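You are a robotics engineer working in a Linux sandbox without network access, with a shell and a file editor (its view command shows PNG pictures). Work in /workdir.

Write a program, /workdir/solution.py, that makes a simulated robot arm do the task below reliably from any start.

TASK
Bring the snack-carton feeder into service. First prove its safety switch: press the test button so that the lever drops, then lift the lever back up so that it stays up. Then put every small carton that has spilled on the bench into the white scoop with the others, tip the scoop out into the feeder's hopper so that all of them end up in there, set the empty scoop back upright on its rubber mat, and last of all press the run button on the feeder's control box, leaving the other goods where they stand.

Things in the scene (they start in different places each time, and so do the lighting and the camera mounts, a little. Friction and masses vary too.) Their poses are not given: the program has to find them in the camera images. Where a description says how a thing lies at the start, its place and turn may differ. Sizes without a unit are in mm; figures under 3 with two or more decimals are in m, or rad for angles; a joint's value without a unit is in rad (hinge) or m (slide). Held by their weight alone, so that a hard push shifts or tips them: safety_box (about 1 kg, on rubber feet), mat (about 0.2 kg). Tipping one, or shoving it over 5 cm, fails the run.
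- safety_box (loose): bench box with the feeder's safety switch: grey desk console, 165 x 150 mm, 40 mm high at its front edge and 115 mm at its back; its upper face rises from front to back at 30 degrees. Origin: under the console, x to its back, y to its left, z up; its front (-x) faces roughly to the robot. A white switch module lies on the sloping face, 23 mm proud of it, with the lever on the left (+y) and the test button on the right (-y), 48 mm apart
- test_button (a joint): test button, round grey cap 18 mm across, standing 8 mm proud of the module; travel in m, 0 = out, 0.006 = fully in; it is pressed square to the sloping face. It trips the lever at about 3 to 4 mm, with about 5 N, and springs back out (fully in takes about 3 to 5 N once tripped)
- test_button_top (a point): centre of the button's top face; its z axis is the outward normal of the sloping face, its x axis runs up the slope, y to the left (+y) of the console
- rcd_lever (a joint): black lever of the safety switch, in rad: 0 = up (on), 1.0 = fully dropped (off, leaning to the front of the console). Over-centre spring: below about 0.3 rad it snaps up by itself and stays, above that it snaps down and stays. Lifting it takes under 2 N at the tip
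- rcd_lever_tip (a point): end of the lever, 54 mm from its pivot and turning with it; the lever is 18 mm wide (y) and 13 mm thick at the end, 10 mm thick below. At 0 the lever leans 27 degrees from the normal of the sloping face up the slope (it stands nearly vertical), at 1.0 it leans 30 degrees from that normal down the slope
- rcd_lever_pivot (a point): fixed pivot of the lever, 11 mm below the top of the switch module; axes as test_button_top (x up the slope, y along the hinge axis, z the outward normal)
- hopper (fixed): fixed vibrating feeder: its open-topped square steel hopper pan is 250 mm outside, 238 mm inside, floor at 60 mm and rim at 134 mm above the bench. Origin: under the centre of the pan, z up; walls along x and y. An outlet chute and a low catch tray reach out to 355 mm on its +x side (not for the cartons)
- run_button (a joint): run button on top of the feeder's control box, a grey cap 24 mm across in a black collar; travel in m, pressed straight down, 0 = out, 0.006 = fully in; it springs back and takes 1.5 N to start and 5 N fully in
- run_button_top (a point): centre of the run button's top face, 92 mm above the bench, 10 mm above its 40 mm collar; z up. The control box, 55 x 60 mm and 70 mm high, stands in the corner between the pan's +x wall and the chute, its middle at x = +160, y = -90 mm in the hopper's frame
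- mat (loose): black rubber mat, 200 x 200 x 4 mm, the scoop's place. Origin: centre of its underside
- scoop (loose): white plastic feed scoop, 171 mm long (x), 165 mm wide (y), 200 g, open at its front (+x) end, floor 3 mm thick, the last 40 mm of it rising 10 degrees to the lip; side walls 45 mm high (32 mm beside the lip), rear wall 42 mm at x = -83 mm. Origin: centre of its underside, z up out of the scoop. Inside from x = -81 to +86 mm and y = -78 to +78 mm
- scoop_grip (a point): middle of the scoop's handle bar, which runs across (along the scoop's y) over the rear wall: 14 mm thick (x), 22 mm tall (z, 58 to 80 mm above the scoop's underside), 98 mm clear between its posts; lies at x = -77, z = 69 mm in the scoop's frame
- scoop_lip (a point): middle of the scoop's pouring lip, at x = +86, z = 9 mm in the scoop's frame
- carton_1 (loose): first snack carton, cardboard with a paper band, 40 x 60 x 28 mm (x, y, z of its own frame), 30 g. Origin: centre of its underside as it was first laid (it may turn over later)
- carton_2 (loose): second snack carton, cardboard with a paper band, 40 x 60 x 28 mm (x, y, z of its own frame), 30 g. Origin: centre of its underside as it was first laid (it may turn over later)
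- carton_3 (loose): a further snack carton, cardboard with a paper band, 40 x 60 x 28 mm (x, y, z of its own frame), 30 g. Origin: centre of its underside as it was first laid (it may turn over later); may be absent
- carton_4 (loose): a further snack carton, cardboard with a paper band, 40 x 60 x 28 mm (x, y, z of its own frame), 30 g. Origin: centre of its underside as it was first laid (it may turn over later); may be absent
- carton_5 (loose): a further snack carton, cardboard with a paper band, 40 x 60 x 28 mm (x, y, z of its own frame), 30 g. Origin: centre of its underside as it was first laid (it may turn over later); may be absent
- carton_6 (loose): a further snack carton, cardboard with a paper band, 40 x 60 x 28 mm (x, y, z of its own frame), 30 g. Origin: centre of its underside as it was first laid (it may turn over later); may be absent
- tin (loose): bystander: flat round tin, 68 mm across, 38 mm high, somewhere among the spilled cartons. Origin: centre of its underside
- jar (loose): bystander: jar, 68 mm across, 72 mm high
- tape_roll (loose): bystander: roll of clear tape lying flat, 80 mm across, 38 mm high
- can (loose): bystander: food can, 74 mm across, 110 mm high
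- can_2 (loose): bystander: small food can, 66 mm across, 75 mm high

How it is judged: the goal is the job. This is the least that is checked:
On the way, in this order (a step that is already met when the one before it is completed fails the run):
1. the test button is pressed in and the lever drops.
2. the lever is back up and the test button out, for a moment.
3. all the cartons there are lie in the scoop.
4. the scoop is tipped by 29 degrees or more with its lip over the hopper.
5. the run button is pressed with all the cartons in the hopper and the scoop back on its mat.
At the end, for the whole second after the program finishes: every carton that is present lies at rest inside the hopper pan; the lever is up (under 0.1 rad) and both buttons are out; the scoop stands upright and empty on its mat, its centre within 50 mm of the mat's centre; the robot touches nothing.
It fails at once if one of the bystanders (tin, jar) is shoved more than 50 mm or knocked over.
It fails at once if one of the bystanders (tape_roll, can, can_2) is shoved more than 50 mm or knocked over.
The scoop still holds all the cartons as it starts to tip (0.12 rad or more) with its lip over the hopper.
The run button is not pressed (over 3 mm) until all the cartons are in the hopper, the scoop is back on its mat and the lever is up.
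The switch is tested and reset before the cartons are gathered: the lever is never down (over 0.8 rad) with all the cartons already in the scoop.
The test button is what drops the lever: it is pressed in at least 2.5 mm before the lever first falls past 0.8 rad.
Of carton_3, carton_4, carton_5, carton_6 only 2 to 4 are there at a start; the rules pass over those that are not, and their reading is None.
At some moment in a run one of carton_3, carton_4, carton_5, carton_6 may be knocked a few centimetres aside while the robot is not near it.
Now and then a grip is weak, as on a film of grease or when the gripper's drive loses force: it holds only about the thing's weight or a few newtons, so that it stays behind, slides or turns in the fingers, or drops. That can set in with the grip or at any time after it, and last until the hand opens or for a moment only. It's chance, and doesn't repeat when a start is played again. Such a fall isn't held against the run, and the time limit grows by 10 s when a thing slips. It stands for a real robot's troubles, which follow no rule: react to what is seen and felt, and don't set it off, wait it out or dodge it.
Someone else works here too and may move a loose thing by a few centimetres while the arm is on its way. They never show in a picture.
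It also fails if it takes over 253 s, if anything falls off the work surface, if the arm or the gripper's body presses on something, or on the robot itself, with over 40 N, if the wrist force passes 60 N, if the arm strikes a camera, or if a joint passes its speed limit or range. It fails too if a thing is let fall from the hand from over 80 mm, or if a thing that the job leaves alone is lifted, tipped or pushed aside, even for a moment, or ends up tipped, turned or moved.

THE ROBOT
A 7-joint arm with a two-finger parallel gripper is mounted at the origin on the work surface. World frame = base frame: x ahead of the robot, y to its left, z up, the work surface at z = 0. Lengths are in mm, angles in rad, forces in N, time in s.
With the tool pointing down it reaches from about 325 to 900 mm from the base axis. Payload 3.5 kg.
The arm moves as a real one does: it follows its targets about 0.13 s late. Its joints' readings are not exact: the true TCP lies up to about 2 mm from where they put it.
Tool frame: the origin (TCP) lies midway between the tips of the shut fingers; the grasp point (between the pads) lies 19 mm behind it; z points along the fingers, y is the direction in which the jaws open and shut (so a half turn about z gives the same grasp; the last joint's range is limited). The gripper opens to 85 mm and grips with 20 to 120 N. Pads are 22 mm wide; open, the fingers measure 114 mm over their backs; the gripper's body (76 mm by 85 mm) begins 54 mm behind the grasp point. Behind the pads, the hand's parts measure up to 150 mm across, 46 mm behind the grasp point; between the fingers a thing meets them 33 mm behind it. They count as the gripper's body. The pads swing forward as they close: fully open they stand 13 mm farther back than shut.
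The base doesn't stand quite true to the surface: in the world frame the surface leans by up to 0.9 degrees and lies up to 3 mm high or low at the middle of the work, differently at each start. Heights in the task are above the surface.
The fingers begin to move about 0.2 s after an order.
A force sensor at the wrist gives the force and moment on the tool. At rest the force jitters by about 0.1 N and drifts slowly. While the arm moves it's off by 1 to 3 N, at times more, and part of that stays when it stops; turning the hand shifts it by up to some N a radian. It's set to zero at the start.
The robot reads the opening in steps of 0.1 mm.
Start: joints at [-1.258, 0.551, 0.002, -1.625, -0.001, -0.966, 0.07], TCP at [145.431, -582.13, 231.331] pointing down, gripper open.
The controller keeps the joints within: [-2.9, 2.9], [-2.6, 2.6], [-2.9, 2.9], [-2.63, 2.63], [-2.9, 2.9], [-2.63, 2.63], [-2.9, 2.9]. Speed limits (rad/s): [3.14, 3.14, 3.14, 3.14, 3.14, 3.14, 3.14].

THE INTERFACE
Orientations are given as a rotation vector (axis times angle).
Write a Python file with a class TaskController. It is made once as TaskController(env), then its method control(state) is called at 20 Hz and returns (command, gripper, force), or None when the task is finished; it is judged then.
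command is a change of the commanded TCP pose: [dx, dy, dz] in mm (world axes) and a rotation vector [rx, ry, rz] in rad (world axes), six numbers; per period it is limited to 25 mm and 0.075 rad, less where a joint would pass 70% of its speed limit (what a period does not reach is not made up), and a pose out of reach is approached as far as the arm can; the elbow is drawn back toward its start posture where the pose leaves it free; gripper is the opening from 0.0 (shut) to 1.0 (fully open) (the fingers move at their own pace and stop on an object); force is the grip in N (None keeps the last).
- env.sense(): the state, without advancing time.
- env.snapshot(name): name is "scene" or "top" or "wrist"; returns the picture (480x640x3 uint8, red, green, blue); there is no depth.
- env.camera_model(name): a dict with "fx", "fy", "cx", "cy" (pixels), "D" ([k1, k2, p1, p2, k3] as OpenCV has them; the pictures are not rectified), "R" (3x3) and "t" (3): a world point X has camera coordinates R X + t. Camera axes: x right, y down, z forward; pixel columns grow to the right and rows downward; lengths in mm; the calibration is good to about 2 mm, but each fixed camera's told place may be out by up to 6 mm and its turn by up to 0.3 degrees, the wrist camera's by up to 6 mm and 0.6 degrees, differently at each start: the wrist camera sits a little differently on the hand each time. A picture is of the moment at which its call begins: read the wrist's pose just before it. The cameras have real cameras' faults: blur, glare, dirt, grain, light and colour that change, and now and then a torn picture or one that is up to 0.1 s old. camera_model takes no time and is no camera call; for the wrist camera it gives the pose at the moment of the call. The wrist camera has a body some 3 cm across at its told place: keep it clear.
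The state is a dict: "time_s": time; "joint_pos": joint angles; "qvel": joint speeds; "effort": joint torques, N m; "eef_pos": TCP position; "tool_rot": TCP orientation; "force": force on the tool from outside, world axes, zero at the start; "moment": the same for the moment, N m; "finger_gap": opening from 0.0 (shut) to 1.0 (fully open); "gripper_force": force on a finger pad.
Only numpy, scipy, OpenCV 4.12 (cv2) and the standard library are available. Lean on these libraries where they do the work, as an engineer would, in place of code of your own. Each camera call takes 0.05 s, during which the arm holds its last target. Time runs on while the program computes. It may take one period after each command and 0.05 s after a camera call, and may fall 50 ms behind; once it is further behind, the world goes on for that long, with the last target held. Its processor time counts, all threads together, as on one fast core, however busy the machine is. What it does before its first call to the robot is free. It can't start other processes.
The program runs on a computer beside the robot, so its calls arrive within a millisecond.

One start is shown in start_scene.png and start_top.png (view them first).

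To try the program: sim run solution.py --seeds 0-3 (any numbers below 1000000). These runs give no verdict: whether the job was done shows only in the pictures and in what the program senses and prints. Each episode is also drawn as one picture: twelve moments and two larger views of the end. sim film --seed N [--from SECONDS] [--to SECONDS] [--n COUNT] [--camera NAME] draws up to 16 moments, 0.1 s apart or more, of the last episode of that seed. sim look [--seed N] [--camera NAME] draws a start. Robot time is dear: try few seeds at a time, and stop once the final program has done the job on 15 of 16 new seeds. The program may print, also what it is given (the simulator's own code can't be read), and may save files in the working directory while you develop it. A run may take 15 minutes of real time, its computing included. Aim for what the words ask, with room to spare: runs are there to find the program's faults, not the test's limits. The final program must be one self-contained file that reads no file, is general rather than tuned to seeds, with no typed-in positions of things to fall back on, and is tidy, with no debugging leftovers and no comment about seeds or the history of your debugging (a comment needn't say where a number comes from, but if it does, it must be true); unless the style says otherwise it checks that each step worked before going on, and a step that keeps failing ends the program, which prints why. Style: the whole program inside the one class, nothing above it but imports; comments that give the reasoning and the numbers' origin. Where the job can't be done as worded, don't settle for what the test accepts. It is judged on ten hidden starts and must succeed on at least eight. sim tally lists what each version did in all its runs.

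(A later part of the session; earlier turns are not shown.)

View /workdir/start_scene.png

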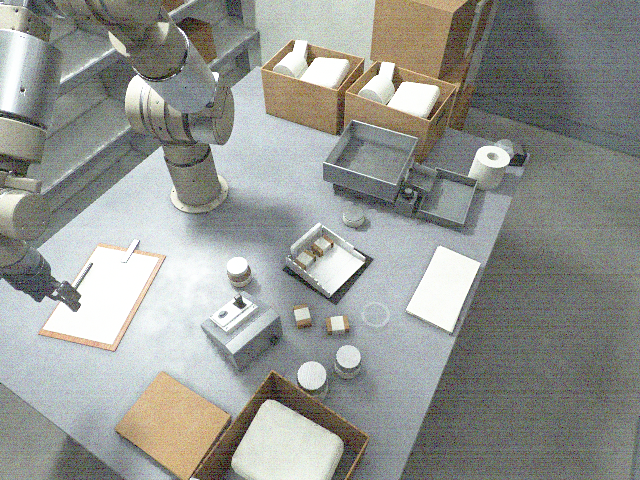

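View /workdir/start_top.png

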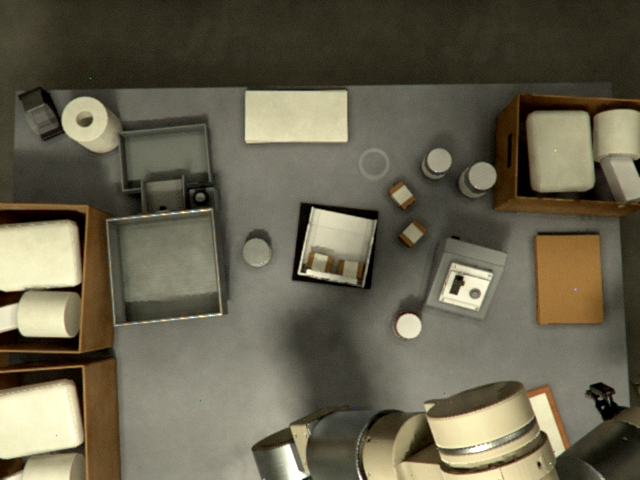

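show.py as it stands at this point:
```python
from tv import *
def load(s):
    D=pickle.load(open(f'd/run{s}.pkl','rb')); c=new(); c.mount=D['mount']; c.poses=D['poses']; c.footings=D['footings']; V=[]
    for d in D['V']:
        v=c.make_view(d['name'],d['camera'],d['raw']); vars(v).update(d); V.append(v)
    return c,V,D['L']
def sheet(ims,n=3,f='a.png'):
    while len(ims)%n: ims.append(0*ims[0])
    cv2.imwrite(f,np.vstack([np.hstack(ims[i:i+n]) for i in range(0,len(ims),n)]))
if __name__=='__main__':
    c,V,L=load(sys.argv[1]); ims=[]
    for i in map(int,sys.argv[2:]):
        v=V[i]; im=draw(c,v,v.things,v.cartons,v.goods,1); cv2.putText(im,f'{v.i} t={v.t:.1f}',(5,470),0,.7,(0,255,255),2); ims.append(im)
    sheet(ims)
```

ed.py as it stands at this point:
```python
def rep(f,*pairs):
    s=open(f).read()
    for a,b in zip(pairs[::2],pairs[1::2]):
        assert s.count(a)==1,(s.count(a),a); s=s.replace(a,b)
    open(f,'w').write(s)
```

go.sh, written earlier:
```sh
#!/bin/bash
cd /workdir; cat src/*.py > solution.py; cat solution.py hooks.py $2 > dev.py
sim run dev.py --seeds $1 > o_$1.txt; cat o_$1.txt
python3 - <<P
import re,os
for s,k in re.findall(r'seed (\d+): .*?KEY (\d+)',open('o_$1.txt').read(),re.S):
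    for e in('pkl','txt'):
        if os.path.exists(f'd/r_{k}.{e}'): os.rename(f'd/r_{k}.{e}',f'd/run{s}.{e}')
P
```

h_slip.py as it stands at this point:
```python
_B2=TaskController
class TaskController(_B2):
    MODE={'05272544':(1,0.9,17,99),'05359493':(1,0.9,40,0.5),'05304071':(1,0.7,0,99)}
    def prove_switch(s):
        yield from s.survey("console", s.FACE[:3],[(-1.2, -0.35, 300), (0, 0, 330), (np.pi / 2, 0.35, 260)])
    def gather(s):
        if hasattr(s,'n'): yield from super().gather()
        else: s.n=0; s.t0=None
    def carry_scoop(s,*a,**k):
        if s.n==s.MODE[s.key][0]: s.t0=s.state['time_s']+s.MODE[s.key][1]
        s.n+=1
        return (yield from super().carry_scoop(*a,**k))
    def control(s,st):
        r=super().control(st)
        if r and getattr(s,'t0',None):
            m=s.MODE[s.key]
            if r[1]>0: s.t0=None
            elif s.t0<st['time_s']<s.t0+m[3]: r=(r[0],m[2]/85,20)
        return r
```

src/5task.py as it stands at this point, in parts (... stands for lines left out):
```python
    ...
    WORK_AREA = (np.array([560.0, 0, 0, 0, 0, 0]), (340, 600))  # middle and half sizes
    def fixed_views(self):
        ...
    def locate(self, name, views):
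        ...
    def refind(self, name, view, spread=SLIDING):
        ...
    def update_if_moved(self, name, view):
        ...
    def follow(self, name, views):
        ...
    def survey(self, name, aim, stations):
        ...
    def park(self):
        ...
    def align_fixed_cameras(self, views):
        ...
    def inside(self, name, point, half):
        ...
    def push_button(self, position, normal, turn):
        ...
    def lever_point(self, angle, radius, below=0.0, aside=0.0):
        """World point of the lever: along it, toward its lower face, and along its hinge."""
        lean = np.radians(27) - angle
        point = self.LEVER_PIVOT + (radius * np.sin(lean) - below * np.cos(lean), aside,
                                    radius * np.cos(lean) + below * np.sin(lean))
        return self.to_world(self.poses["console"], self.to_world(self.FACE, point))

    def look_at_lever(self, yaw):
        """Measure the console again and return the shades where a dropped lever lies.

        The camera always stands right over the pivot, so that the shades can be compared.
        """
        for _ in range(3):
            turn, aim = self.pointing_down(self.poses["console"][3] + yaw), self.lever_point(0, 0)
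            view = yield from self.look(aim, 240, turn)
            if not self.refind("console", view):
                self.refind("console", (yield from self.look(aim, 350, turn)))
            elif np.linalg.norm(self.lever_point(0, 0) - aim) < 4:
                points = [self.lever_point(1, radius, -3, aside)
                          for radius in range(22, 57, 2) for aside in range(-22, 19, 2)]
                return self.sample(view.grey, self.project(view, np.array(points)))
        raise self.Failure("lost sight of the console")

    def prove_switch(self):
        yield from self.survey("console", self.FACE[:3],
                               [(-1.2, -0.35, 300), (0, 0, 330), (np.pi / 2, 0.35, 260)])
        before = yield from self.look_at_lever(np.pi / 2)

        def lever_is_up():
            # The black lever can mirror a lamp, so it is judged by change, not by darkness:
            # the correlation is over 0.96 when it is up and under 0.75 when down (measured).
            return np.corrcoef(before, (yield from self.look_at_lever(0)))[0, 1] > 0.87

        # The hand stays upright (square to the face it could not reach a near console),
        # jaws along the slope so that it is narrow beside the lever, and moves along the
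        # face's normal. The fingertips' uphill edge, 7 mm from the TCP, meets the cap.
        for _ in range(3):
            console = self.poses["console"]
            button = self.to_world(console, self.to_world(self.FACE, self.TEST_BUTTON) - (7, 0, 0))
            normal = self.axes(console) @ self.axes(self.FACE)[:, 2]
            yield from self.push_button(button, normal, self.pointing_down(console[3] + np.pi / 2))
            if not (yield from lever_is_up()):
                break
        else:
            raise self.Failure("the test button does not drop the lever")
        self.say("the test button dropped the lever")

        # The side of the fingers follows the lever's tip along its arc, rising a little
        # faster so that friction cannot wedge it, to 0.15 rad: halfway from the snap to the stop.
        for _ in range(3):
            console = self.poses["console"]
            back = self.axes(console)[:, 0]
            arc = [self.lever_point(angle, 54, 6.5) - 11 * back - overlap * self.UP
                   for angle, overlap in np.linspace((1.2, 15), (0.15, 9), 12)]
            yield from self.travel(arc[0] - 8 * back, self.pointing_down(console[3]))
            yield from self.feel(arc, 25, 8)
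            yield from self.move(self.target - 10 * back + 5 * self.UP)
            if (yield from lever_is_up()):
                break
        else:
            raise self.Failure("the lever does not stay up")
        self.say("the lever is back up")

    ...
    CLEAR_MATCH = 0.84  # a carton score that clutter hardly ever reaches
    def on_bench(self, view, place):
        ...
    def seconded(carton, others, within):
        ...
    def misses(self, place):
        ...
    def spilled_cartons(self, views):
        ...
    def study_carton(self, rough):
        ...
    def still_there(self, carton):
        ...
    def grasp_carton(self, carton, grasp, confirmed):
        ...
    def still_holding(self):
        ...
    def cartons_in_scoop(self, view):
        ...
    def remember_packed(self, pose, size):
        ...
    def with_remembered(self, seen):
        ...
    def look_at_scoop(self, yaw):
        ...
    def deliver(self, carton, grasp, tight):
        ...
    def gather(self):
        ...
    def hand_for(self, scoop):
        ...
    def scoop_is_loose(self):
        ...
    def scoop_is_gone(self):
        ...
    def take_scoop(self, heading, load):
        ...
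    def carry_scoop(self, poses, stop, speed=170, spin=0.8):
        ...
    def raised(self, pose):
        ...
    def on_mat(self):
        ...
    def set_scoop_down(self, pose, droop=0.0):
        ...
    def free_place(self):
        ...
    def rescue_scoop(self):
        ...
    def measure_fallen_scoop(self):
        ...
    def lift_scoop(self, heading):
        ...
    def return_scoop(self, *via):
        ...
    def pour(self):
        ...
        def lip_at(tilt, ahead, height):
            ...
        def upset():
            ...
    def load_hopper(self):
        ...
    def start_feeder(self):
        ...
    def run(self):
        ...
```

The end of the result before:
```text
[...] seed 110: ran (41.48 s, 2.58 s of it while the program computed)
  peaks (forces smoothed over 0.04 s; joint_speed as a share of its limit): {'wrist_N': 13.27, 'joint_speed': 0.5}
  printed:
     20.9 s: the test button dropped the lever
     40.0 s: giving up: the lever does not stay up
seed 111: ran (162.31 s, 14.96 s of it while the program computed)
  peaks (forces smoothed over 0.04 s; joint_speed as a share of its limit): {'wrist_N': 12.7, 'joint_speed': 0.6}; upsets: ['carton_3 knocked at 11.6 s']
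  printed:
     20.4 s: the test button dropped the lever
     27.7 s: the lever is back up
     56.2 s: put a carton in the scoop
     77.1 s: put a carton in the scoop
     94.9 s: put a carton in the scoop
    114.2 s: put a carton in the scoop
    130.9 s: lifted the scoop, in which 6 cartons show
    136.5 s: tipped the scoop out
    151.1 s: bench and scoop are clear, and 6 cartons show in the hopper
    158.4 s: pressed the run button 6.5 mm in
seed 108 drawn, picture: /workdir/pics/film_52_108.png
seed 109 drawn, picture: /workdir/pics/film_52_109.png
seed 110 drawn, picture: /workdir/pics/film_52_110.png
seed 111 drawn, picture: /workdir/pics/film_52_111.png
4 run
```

```bash
cd /workdir && sim film --seed 110 --from 10 --to 40 --n 16 --camera wrist; cat hooks.py go.sh
```

View /workdir/pics/film_52_110.png

```text
picture: /workdir/pics/part_3_110.png

import pickle, traceback
_Base=TaskController
class TaskController(_Base):
    def __init__(s,env):
        s.V=[]; s.L=[]; s.T=[]; np.set_printoptions(precision=2,suppress=True,linewidth=170)
        s.key='%08d'%int(abs(env.camera_model('top')['t'][1])*1e4); print('KEY',s.key)
        super().__init__(env)
    def dbg(s,*a): s.T.append('%5.1f   '%s.state['time_s']+' '.join(str(x) for x in a))
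    def say(s,t): s.dbg('SAY',t); super().say(t)
    def control(s,st):
        s.L.append((st,s.target.copy(),s.opening))
        try: r=super().control(st)
        except Exception: print(traceback.format_exc()); r=None
        if r is None or np.linalg.norm(st['force'])>35 or (st['time_s']>250 and len(s.L)%40==0): s.dump()
        elif len(s.L)%20==0: open(f'd/r_{s.key}.txt','w').write('\n'.join(s.T))
        return r
    def dump(s):
        open(f'd/r_{s.key}.txt','w').write('\n'.join(s.T))
        pickle.dump(dict(V=[{k:x for k,x in vars(v).items() if k not in('image','grey')} for v in s.V],L=s.L,mount=s.mount,poses=s.poses,footings=s.footings),open(f'd/r_{s.key}.pkl','wb'))
    def make_view(s,n,c,im):
        v=_Base.make_view(n,c,im); v.raw=im; v.t=s.state['time_s']; v.things=[]; v.cartons=[]; v.goods=[]; v.i=len(s.V); s.V.append(v); return v
    def fit(s,n,p,views,*a,**k):
        r=super().fit(n,p,views,*a,**k); s.dbg('fit',n,[v.i for v in views],r[0][:3],r[0][3:]*57.3,'share %.2f'%r[1],*((s.mount['wrist']*[1,1,1,57.3,57.3,57.3],) if k else ()))
        for v in views: v.things.append((n,r[0]))
        return r
    def find_cartons(s,v,*a,**k):
        r=super().find_cartons(v,*a,**k); v.cartons+=r; s.dbg('cartons',v.name,v.i,'z%.1f'%a[0][2],['%.0f,%.0f,%.0fd h%d:%.2f'%(*c.pose[:2],c.pose[3]*57.3,c.size[2],c.score) for c in r]); return r
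    def find_goods(s,vs,*a):
        r=super().find_goods(vs,*a); vs[-1].goods+=r; s.dbg('goods',['%.0f,%.0f r%.0f z%.0f:%.2f'%g for g in r]); return r
    def search(s,n,vs,*a,**k):
        r=super().search(n,vs,*a,**k)
        if len(vs)>1 and vs[0].name!='wrist' and not k: s.dbg('search',n,[v.i for v in vs],r[0][:4],'%.2f'%r[1]); [v.things.append((n,r[0])) for v in vs]
        return r
    def lever_is_down(s):
        m=np.median; 
        g=super().lever_is_down(); r=yield from g
        v=s.V[-1]; sh=lambda P:s.sample(v.grey,s.project(v,np.array(P)))
        b=np.percentile(sh(s.to_world(s.poses['console'],s.to_world(s.FACE,[(x,24,0) for x in range(-12,32,2)]))),25)
        l,e=(sh([[s.lever_point(1,R,-3,y) for y in A] for R in range(35,48,2)]).min(1)-b for A in (range(-8,10),range(-24,-17)))
        s.dbg('lever',r,l/e); return r
    def plan_grasp(s,*a):
        g=super().plan_grasp(*a); g and s.dbg('grasp',g.position,'yaw %.2f lean %.2f w %d open %d room %.1f'%(g.yaw,g.lean,g.width,g.opening,g.room)); return g
    def plan_placing(s,*a):
        r=super().plan_placing(*a); s.dbg('place',s.to_local(s.poses['scoop'],r[0])); return r
    def feel(s,w,*a,**k):
        n=len(s.L); r=yield from super().feel(w,*a,**k); F=np.array([l[0]['force'] for l in s.L[n:]])
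        s.dbg('feel',None if r is None else r-w[-1],'maxF %.1f'%np.linalg.norm(F-F[1],axis=1).max()); return r
    def fingers(s,*a):
        yield from super().fingers(*a); s.dbg('fingers',a,'gap %.1f'%s.gap())
#!/bin/bash
cd /workdir; cat src/*.py > solution.py; cat solution.py hooks.py $2 > dev.py
sim run dev.py --seeds $1 > o_$1.txt; cat o_$1.txt
python3 - <<P
import re,os
for s,k in re.findall(r'seed (\d+): .*?KEY (\d+)',open('o_$1.txt').read(),re.S):
    for e in('pkl','txt'):
        if os.path.exists(f'd/r_{k}.{e}'): os.rename(f'd/r_{k}.{e}',f'd/run{s}.{e}')
P
```

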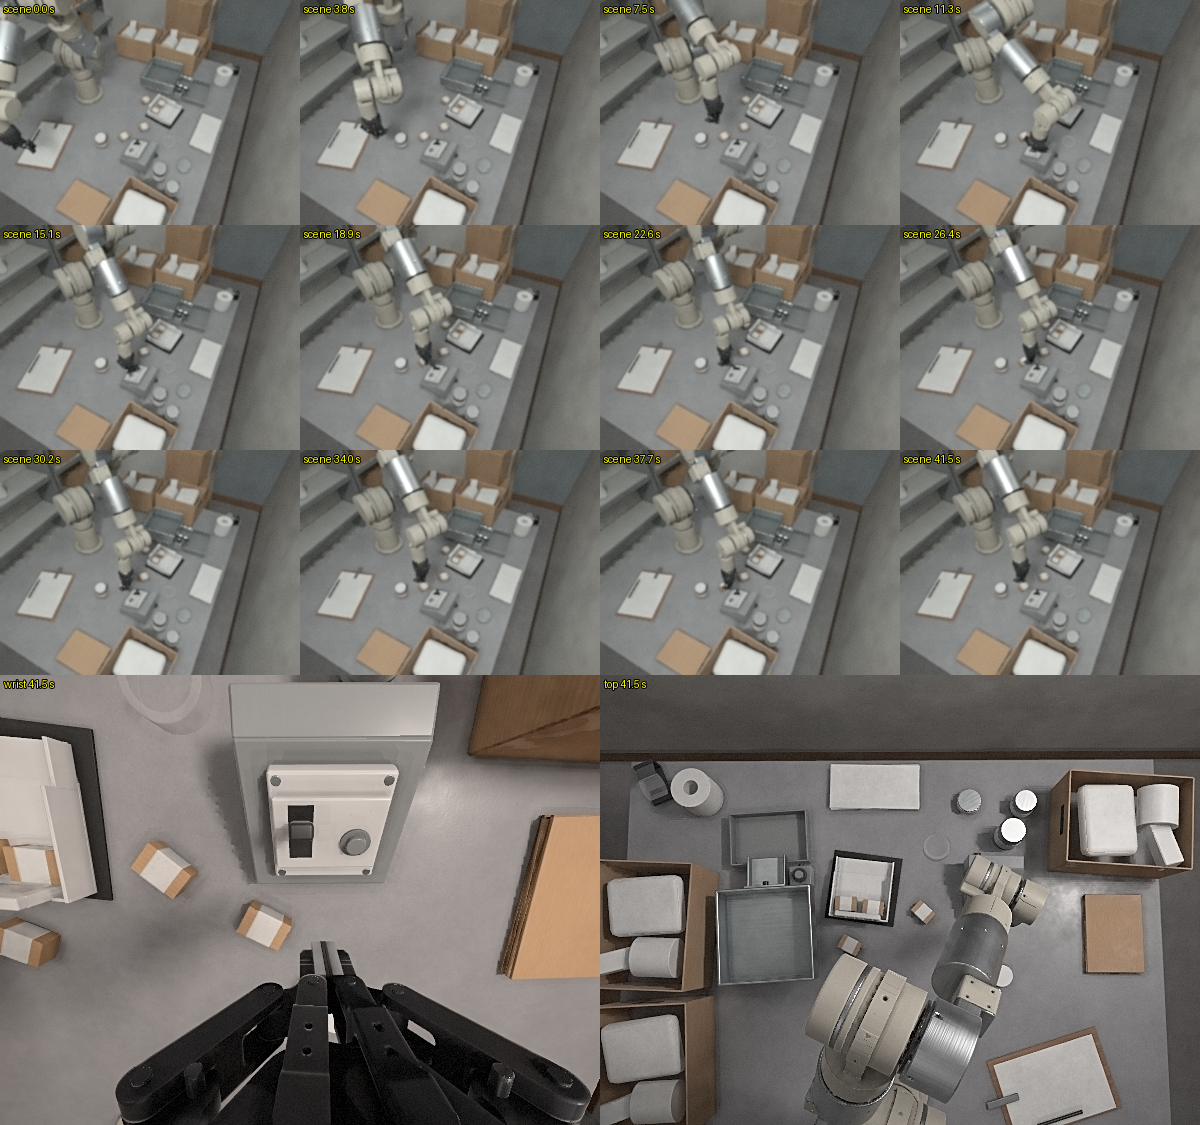

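View /workdir/pics/part_3_110.png

```bash
cd /workdir && python3 - <<'E'
s=open('hooks.py').read()
a=s.index('    def lever_is_down'); b=s.index('    def plan_grasp')
s=s[:a]+'''    def look_at_lever(s,*a):
        r=yield from super().look_at_lever(*a)
        s.LV=getattr(s,'LV',[])+[r]; s.dbg('lever view',s.V[-1].i,np.array([np.corrcoef(np.ravel(x),np.ravel(r))[0,1] for x in s.LV])); return r
'''+s[b:]
open('hooks.py','w').write(s)
open('h_sw.py','w').write('''
_B2=TaskController
class TaskController(_B2):
    def prove_switch(s):
        yield from super().prove_switch()
        raise s.Failure("switch only")
''')
E
./go.sh 110 h_sw.py; cat d/run110.txt
```

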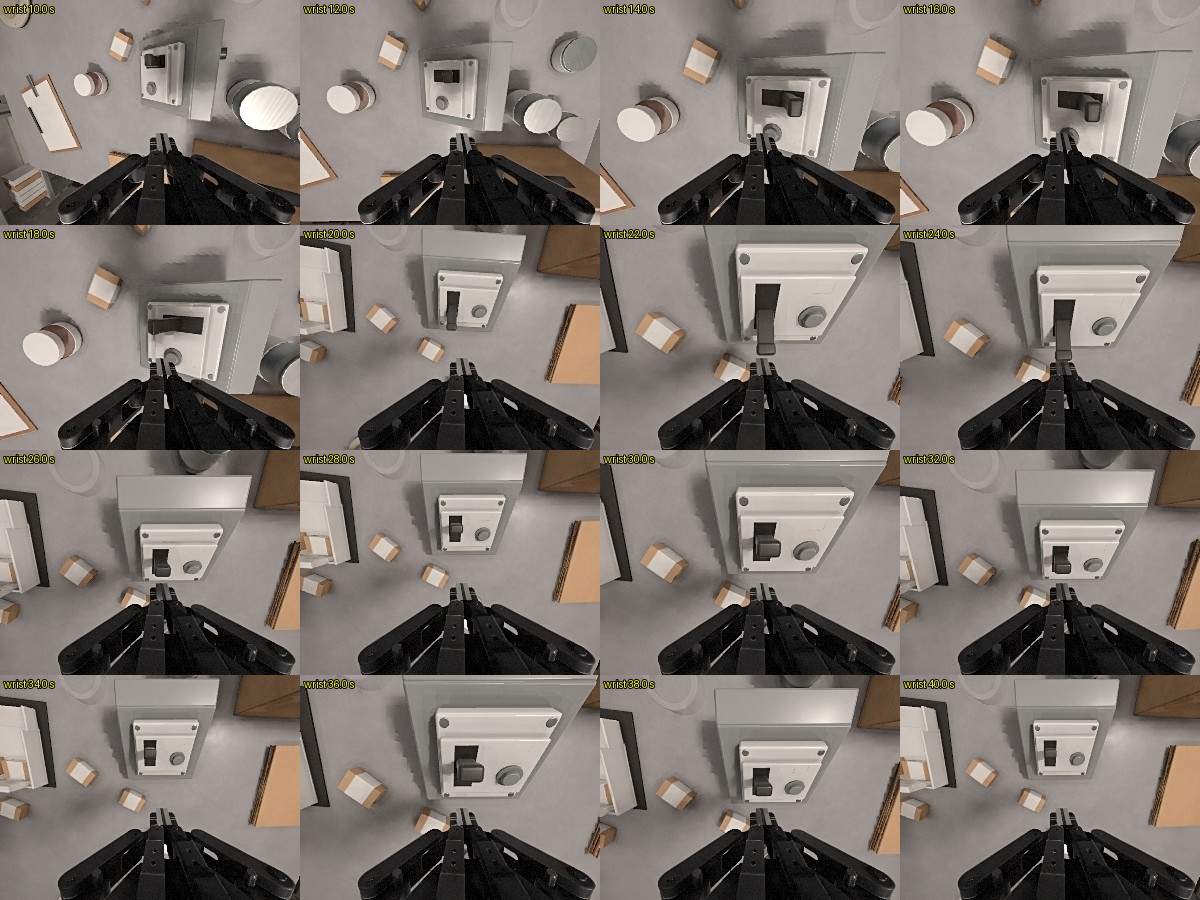

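```text
seed 110: ran (41.48 s, 2.58 s of it while the program computed)
  peaks (forces smoothed over 0.04 s; joint_speed as a share of its limit): {'wrist_N': 13.1, 'joint_speed': 0.5}
  printed:
    KEY 05231213
     20.8 s: the test button dropped the lever
     40.0 s: giving up: the lever does not stay up
seed 110 drawn, picture: /workdir/pics/film_53_110.png
1 run
  0.0   search console [0, 1] [ 560.   -284.      0.     -0.02] 0.63
  0.0   search scoop [0, 1] [560.    84.     0.    -0.08] 0.65
  0.0   search hopper [0, 1] [428.  324.    0.    0.1] 0.32
  5.5   fit console [2] [ 563.57 -276.9     0.49] [-1.81 -0.2   0.09] share 0.82
  7.9   fit console [3] [ 560.96 -281.41    1.01] [-1.91 -0.37  0.02] share 0.88
 10.6   fit console [4] [ 565.99 -284.71    0.3 ] [-1.87 -0.44  0.1 ] share 0.82
 10.6   fit console [2, 3, 4] [ 565.3  -280.66   -0.93] [-1.91 -0.48  0.18] share 0.82 [ 0.04  3.83 -0.96 -0.12  0.08  0.  ]
 12.3   fit console [5] [ 564.39 -280.69   -0.95] [-2.08 -0.49  0.19] share 0.88
 12.3   lever view 5 [1.]
 17.4   feel [-2.93  0.12  4.19] maxF 13.0
 20.8   fit console [6] [ 564.06 -281.11   -1.06] [-2.07 -0.49  0.19] share 0.76
 20.8   lever view 6 [0.61 1.  ]
 20.8   SAY the test button dropped the lever
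 26.1   feel None maxF 1.5
 27.5   fit console [7] [ 564.11 -281.29   -1.18] [-2.04 -0.51  0.19] share 0.86
 27.5   lever view 7 [0.85 0.5  1.  ]
 32.3   feel None maxF 0.7
 33.7   fit console [8] [ 564.3  -281.24   -1.41] [-2.15 -0.52  0.2 ] share 0.86
 33.7   lever view 8 [0.85 0.5  1.   1.  ]
 38.6   feel None maxF 0.8
 40.0   fit console [9] [ 564.31 -281.02   -1.42] [-1.81 -0.53  0.2 ] share 0.86
 40.0   lever view 9 [0.85 0.5  1.   1.   1.  ]
 40.0   SAY giving up: the lever does not stay up
```

```bash
cd /workdir && ls d/*.pkl | tr '\n' ' '; ls *.py | tr '\n' ' '; cat reg.py | head -40; grep -n "def make_view" -A28 solution.py
```

```bash
cd /workdir && python3 -c "
import cv2,numpy as np
cv2.imwrite('a.png',np.vstack([cv2.imread(f'pics/film_52_{s}.png')[675:] for s in (108,109,111)]))"
```

View /workdir/a.png

```text
d/fix0.pkl d/fix1.pkl d/fix10.pkl d/fix11.pkl d/fix12.pkl d/fix2.pkl d/fix3.pkl d/fix4.pkl d/fix5.pkl d/fix6.pkl d/fix7.pkl d/fix8.pkl d/fix9.pkl d/p1.pkl d/run1.pkl d/run11.pkl d/run110.pkl d/run12.pkl d/run2.pkl d/run20.pkl d/run21.pkl d/run22.pkl d/run23.pkl d/run24.pkl d/run25.pkl d/run26.pkl d/run27.pkl d/run28.pkl d/run3.pkl d/run6.pkl d/run9.pkl dev.py ed.py h_slip.py h_sw.py hooks.py kin.py ortho.py probe0.py probe1.py probe2.py reg.py show.py solution.py tr.py tri.py tv.py ver.py from show import *
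from multiprocessing import Pool
cv2.setNumThreads(1)
def mk(kg,damp):
    def cardboard(self, view, grid, z, cell, faintest):
        plan, seen = self.plan_view(view, view.image, grid, z)
        plan=cv2.GaussianBlur(plan,(0,0),.7)
        level=plan[...,0]+plan[...,2]; level=(1-damp)*level+damp*np.median(level[seen])+20
        ch=[]
        for k in (0,1):
            o=(plan[...,k]-plan[...,2])/(plan[...,k]+plan[...,2]+20)
            co = cv2.resize(o, None, fx=cell / 6, fy=cell / 6, interpolation=cv2.INTER_AREA)
            t = cv2.medianBlur(np.clip(co * 300 + 100, 0, 255).astype(np.uint8), 25)
            t = cv2.resize((t.astype(np.float32) - 99.5) / 300, seen.shape[::-1])
            ch.append((o-np.minimum(t,np.percentile(t[seen],25)+(.1,.06)[k]))*(plan[...,k]+plan[...,2]+20)/level)
        o=(ch[0] if kg==0 else np.minimum(ch[0],kg*ch[1]) if kg>0 else np.minimum(ch[0],-kg*ch[1]-.5*ch[0]))*seen
        peak = cv2.dilate(cv2.blur(o, (3, 3)), np.ones((int(30 / cell) | 1,) * 2))
        return np.clip((o / np.maximum(peak, faintest) - 0.35) / 0.3, 0, 1).astype('f4')
    return cardboard
VAR=[(0,0),(2.2,0),(2.2,.5),(-3.4,.5),(-3.4,.8)]
def job(s):
    c,V,L=load(s); out=[]
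    S=[v for v in V if v.name=='wrist' and v.things and v.things[0][0]=='scoop' and v.cartons and c.eye(v)[2]<400][-2:]
    B=[v for v in V if v.name!='wrist' and v.cartons][:2]+[v for v in V if v.goods][:1]
    for var in VAR:
        TaskController.cardboard=mk(*var); o=[]
        for v in S:
            p=v.things[0][1];o.append(' '.join('%d'%(100*k.score)+'s'*int(k.size[2]>30) for k in c.find_cartons(v,p[:3]+[0,0,4],110)))
        for v in B:
            a=(np.array([560,0,c.bench_z(np.array([560,0.]))]),(340,600),.62,c.on_bench) if v.name!='wrist' else (np.r_[c.eye(v)[:2],c.bench_z(c.eye(v))],170,.62,c.on_bench,.03)
            o.append(' '.join('%d'%(100*x) for x in sorted([k.score for k in c.find_cartons(v,*a) if c.on_bench(v,k.pose[:3])])[::-1][:5]))
        out.append(f'{s} {var}: '+' | '.join(o))
    return '\n'.join(out)
if __name__=='__main__':
    print('\n'.join(Pool(4).map(job,[24,9,23,22,21,20,12,6,3,1])))
288:    def make_view(name, camera, image):
289-        image = cv2.GaussianBlur(image.astype(np.float32), (0, 0), 0.7)
290-        return SimpleNamespace(name=name, camera=camera, image=image, last_row=478,
291-                               grey=cv2.cvtColor(image, cv2.COLOR_RGB2GRAY))
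292-
293-    def extrinsics(self, view, mount=None):
294-        """The told camera pose with the mount correction (shift, turn) applied."""
295-        mount = self.mount[view.name] if mount is None else mount
296-        turn = cv2.Rodrigues(mount[3:])[0]
297-        return turn @ view.camera["R"], turn @ view.camera["t"] + mount[:3]
298-
299-    def eye(self, view):
300-        rotation, shift = self.extrinsics(view)
301-        return -rotation.T @ shift
302-
303-    def project(self, view, points, mount=None):
304-        """Pixels of world points (cv2.projectPoints is too slow for whole grids)."""
305-        rotation, shift = self.extrinsics(view, mount)
306-        camera = view.camera
307-        seen = points @ rotation.T + shift
308-        depth = np.maximum(seen[..., 2], 1.0)
309-        x, y = seen[..., 0] / depth, seen[..., 1] / depth
310-        k1, k2, p1, p2, k3 = camera["D"]
311-        r2 = x * x + y * y
312-        gain = 1 + r2 * (k1 + r2 * (k2 + r2 * k3)) + 2 * (p1 * y + p2 * x)
313-        return np.stack([(x * gain + p2 * r2) * camera["fx"] + camera["cx"],
314-                         (y * gain + p1 * r2) * camera["fy"] + camera["cy"]], axis=-1)
315-
316-    @staticmethod
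```

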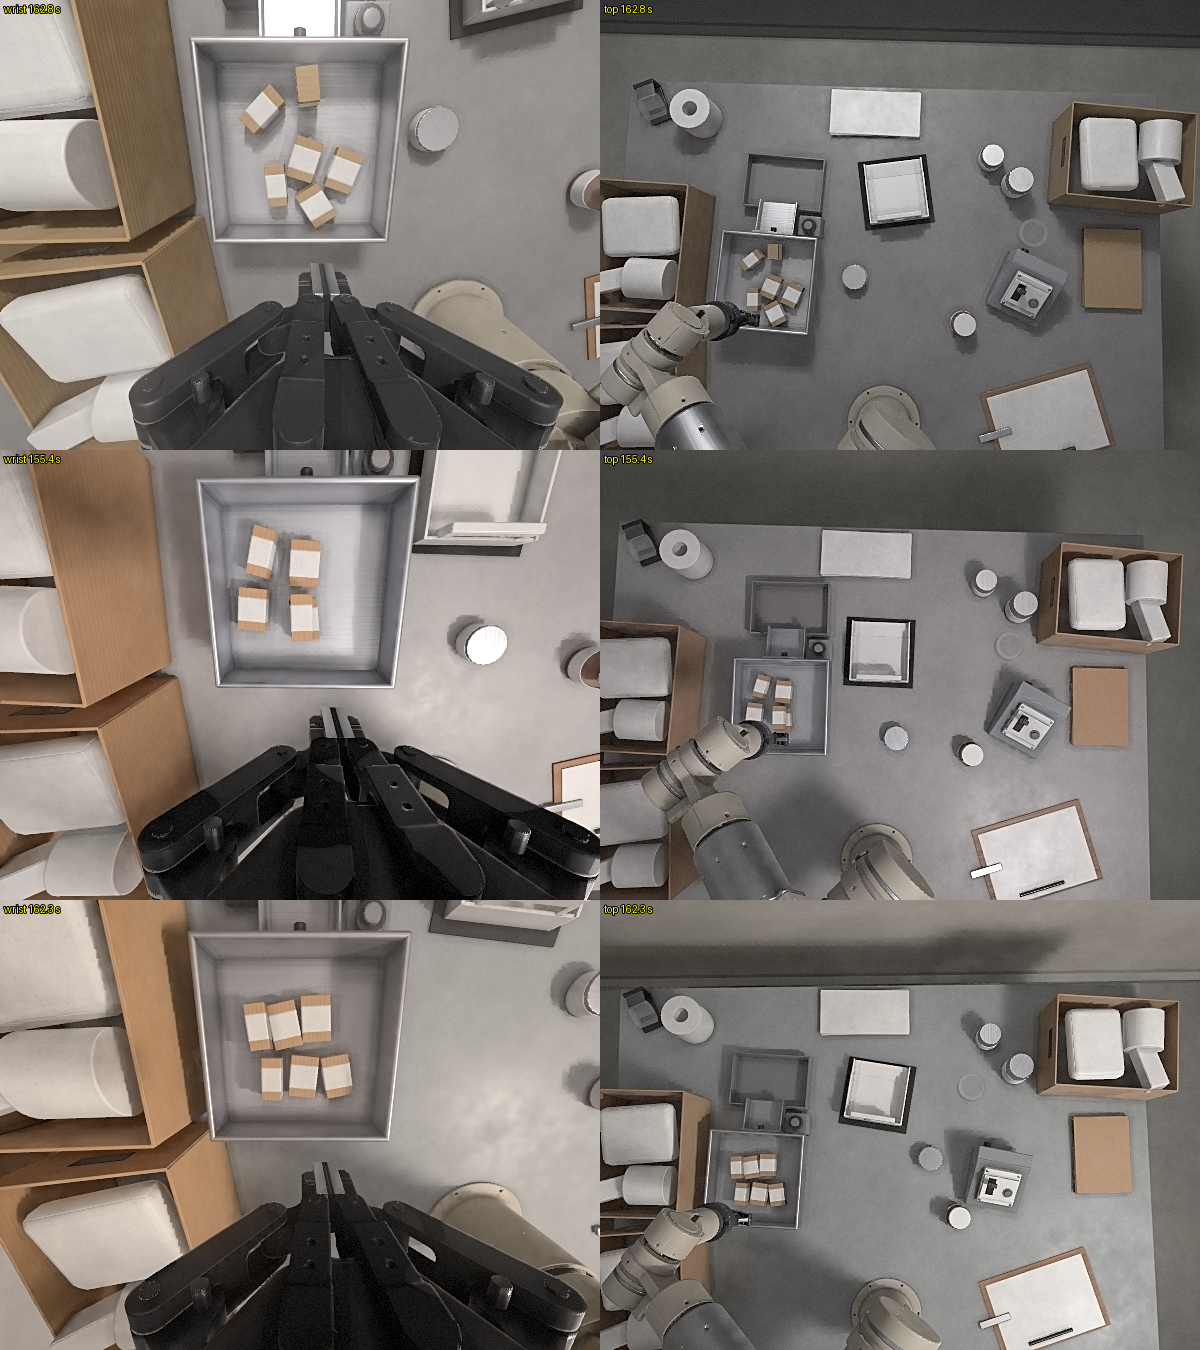

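```bash
cd /workdir && cat > lv.py <<'E'
from show import *
for s in [1,2,3,6,9,11,12,20,21,22,23,24,25,26,27,28,110]:
    c,V,L=load(s); out=[]
    S=[v for v in V if v.name=='wrist' and v.things and v.things[-1][0]=='console' and 11<v.t<42]
    P=[]
    for v in S:
        c.poses['console']=v.things[-1][1]
        pts=[c.lever_point(1,r,-3,a) for r in range(22,57,2) for a in range(-22,19,2)]
        P.append(c.sample(v.grey,c.project(v,np.array(pts))))
    if len(P)>1: print(s,[round(v.t) for v in S],np.round(np.corrcoef(P)[-1],2),np.round(np.std(P,axis=1)))
E
python3 lv.py; sim film --seed 108 --from 110 --to 137 --n 16 --camera wrist
```

```text
3 [12, 19, 22, 29] [0.99 0.5  0.45 1.  ] [47. 42. 40. 44.]
6 [12, 19, 21, 28] [0.98 0.53 0.63 1.  ] [42. 63. 54. 40.]
9 [12, 18, 21, 28] [0.98 0.46 0.5  1.  ] [50. 40. 55. 51.]
12 [12, 18, 21, 28] [0.99 0.69 0.73 1.  ] [40. 31. 27. 33.]
20 [12, 19, 21, 28] [1.  0.5 0.5 1. ] [50. 57. 54. 47.]
21 [12, 19, 21, 28] [0.98 0.47 0.5  1.  ] [35. 29. 30. 36.]
22 [12, 19, 21, 28] [0.97 0.5  0.53 1.  ] [41. 35. 34. 41.]
23 [12, 19, 22, 29] [0.99 0.67 0.67 1.  ] [60. 48. 50. 61.]
24 [11, 18, 20, 28, 41] [-0.18 -0.16 -0.22 -0.23  1.  ] [44. 59. 58. 45. 39.]
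25 [12, 20, 27] [0.85 0.72 1.  ] [46. 29. 40.]
26 [12, 21, 28] [0.85 0.53 1.  ] [45. 50. 44.]
27 [12, 20, 22, 29, 30] [0.88 0.65 0.69 0.95 1.  ] [48. 36. 40. 39. 47.]
28 [12, 20, 27] [0.8 0.7 1. ] [26. 15. 14.]
110 [12, 21, 28, 34, 40] [0.85 0.5  1.   1.   1.  ] [46. 42. 44. 44. 44.]
picture: /workdir/pics/part_4_108.png
```

View /workdir/pics/part_4_108.png

```bash
cd /workdir && python3 - <<'E'
from ed import rep
rep('src/5task.py','def look_at_lever(self, yaw):','def look_at_lever(self):',
'The camera always stands right over the pivot, so that the shades can be compared.','The hand always takes the same pose over the pivot, so that glare and its own\n        shadow fall alike and the shades can be compared.',
'self.pointing_down(self.poses["console"][3] + yaw), self.lever_point(0, 0)','self.pointing_down(self.poses["console"][3]), self.lever_point(0, 0)',
'''        before = yield from self.look_at_lever(np.pi / 2)

        def lever_is_up():
            # The black lever can mirror a lamp, so it is judged by change, not by darkness:
            # the correlation is over 0.96 when it is up and under 0.75 when down (measured).
            return np.corrcoef(before, (yield from self.look_at_lever(0)))[0, 1] > 0.87
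''','''        # The black lever can mirror a lamp, so it is judged by change, not by darkness.
        up = yield from self.look_at_lever()
''',
'''            if not (yield from lever_is_up()):
''','''            down = yield from self.look_at_lever()
            if np.corrcoef(up, down)[0, 1] < 0.9:  # near 1 if unchanged, under 0.75 if dropped (measured)
''',
'''            if (yield from lever_is_up()):
''','''            _, like_up, like_down = np.corrcoef([(yield from self.look_at_lever()), up, down])[0]
            if like_up > like_down:
''')
E
./go.sh 110 h_sw.py; grep "lever view" d/run110.txt
```

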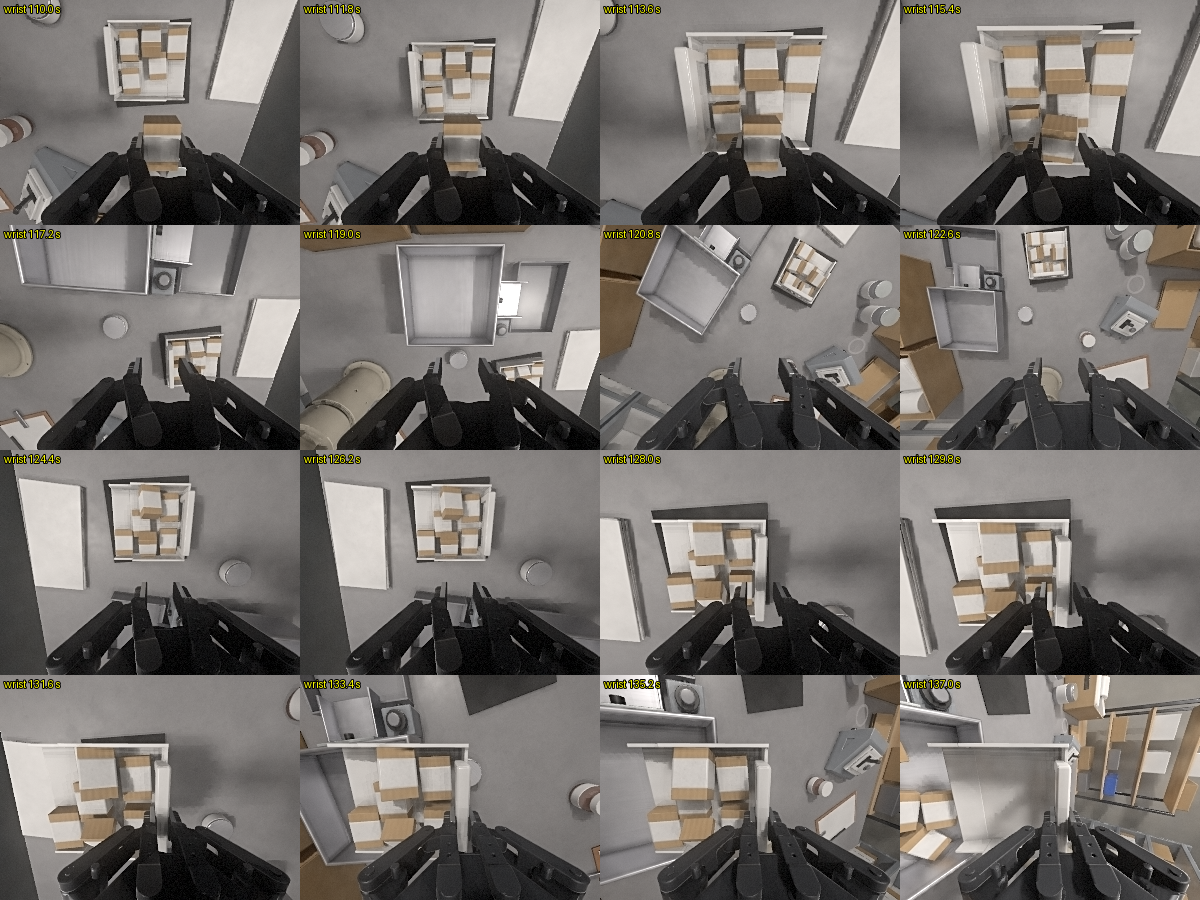

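```text
seed 110: ran (31.91 s, 3.06 s of it while the program computed)
  peaks (forces smoothed over 0.04 s; joint_speed as a share of its limit): {'wrist_N': 11.65, 'joint_speed': 0.5}
  printed:
    KEY 05231213
     23.6 s: the test button dropped the lever
     30.4 s: the lever is back up
     30.4 s: giving up: switch only
seed 110 drawn, picture: /workdir/pics/film_54_110.png
1 run
 13.8   lever view 5 [1.]
 23.6   lever view 6 [0.51 1.  ]
 30.4   lever view 7 [0.99 0.51 1.  ]
```

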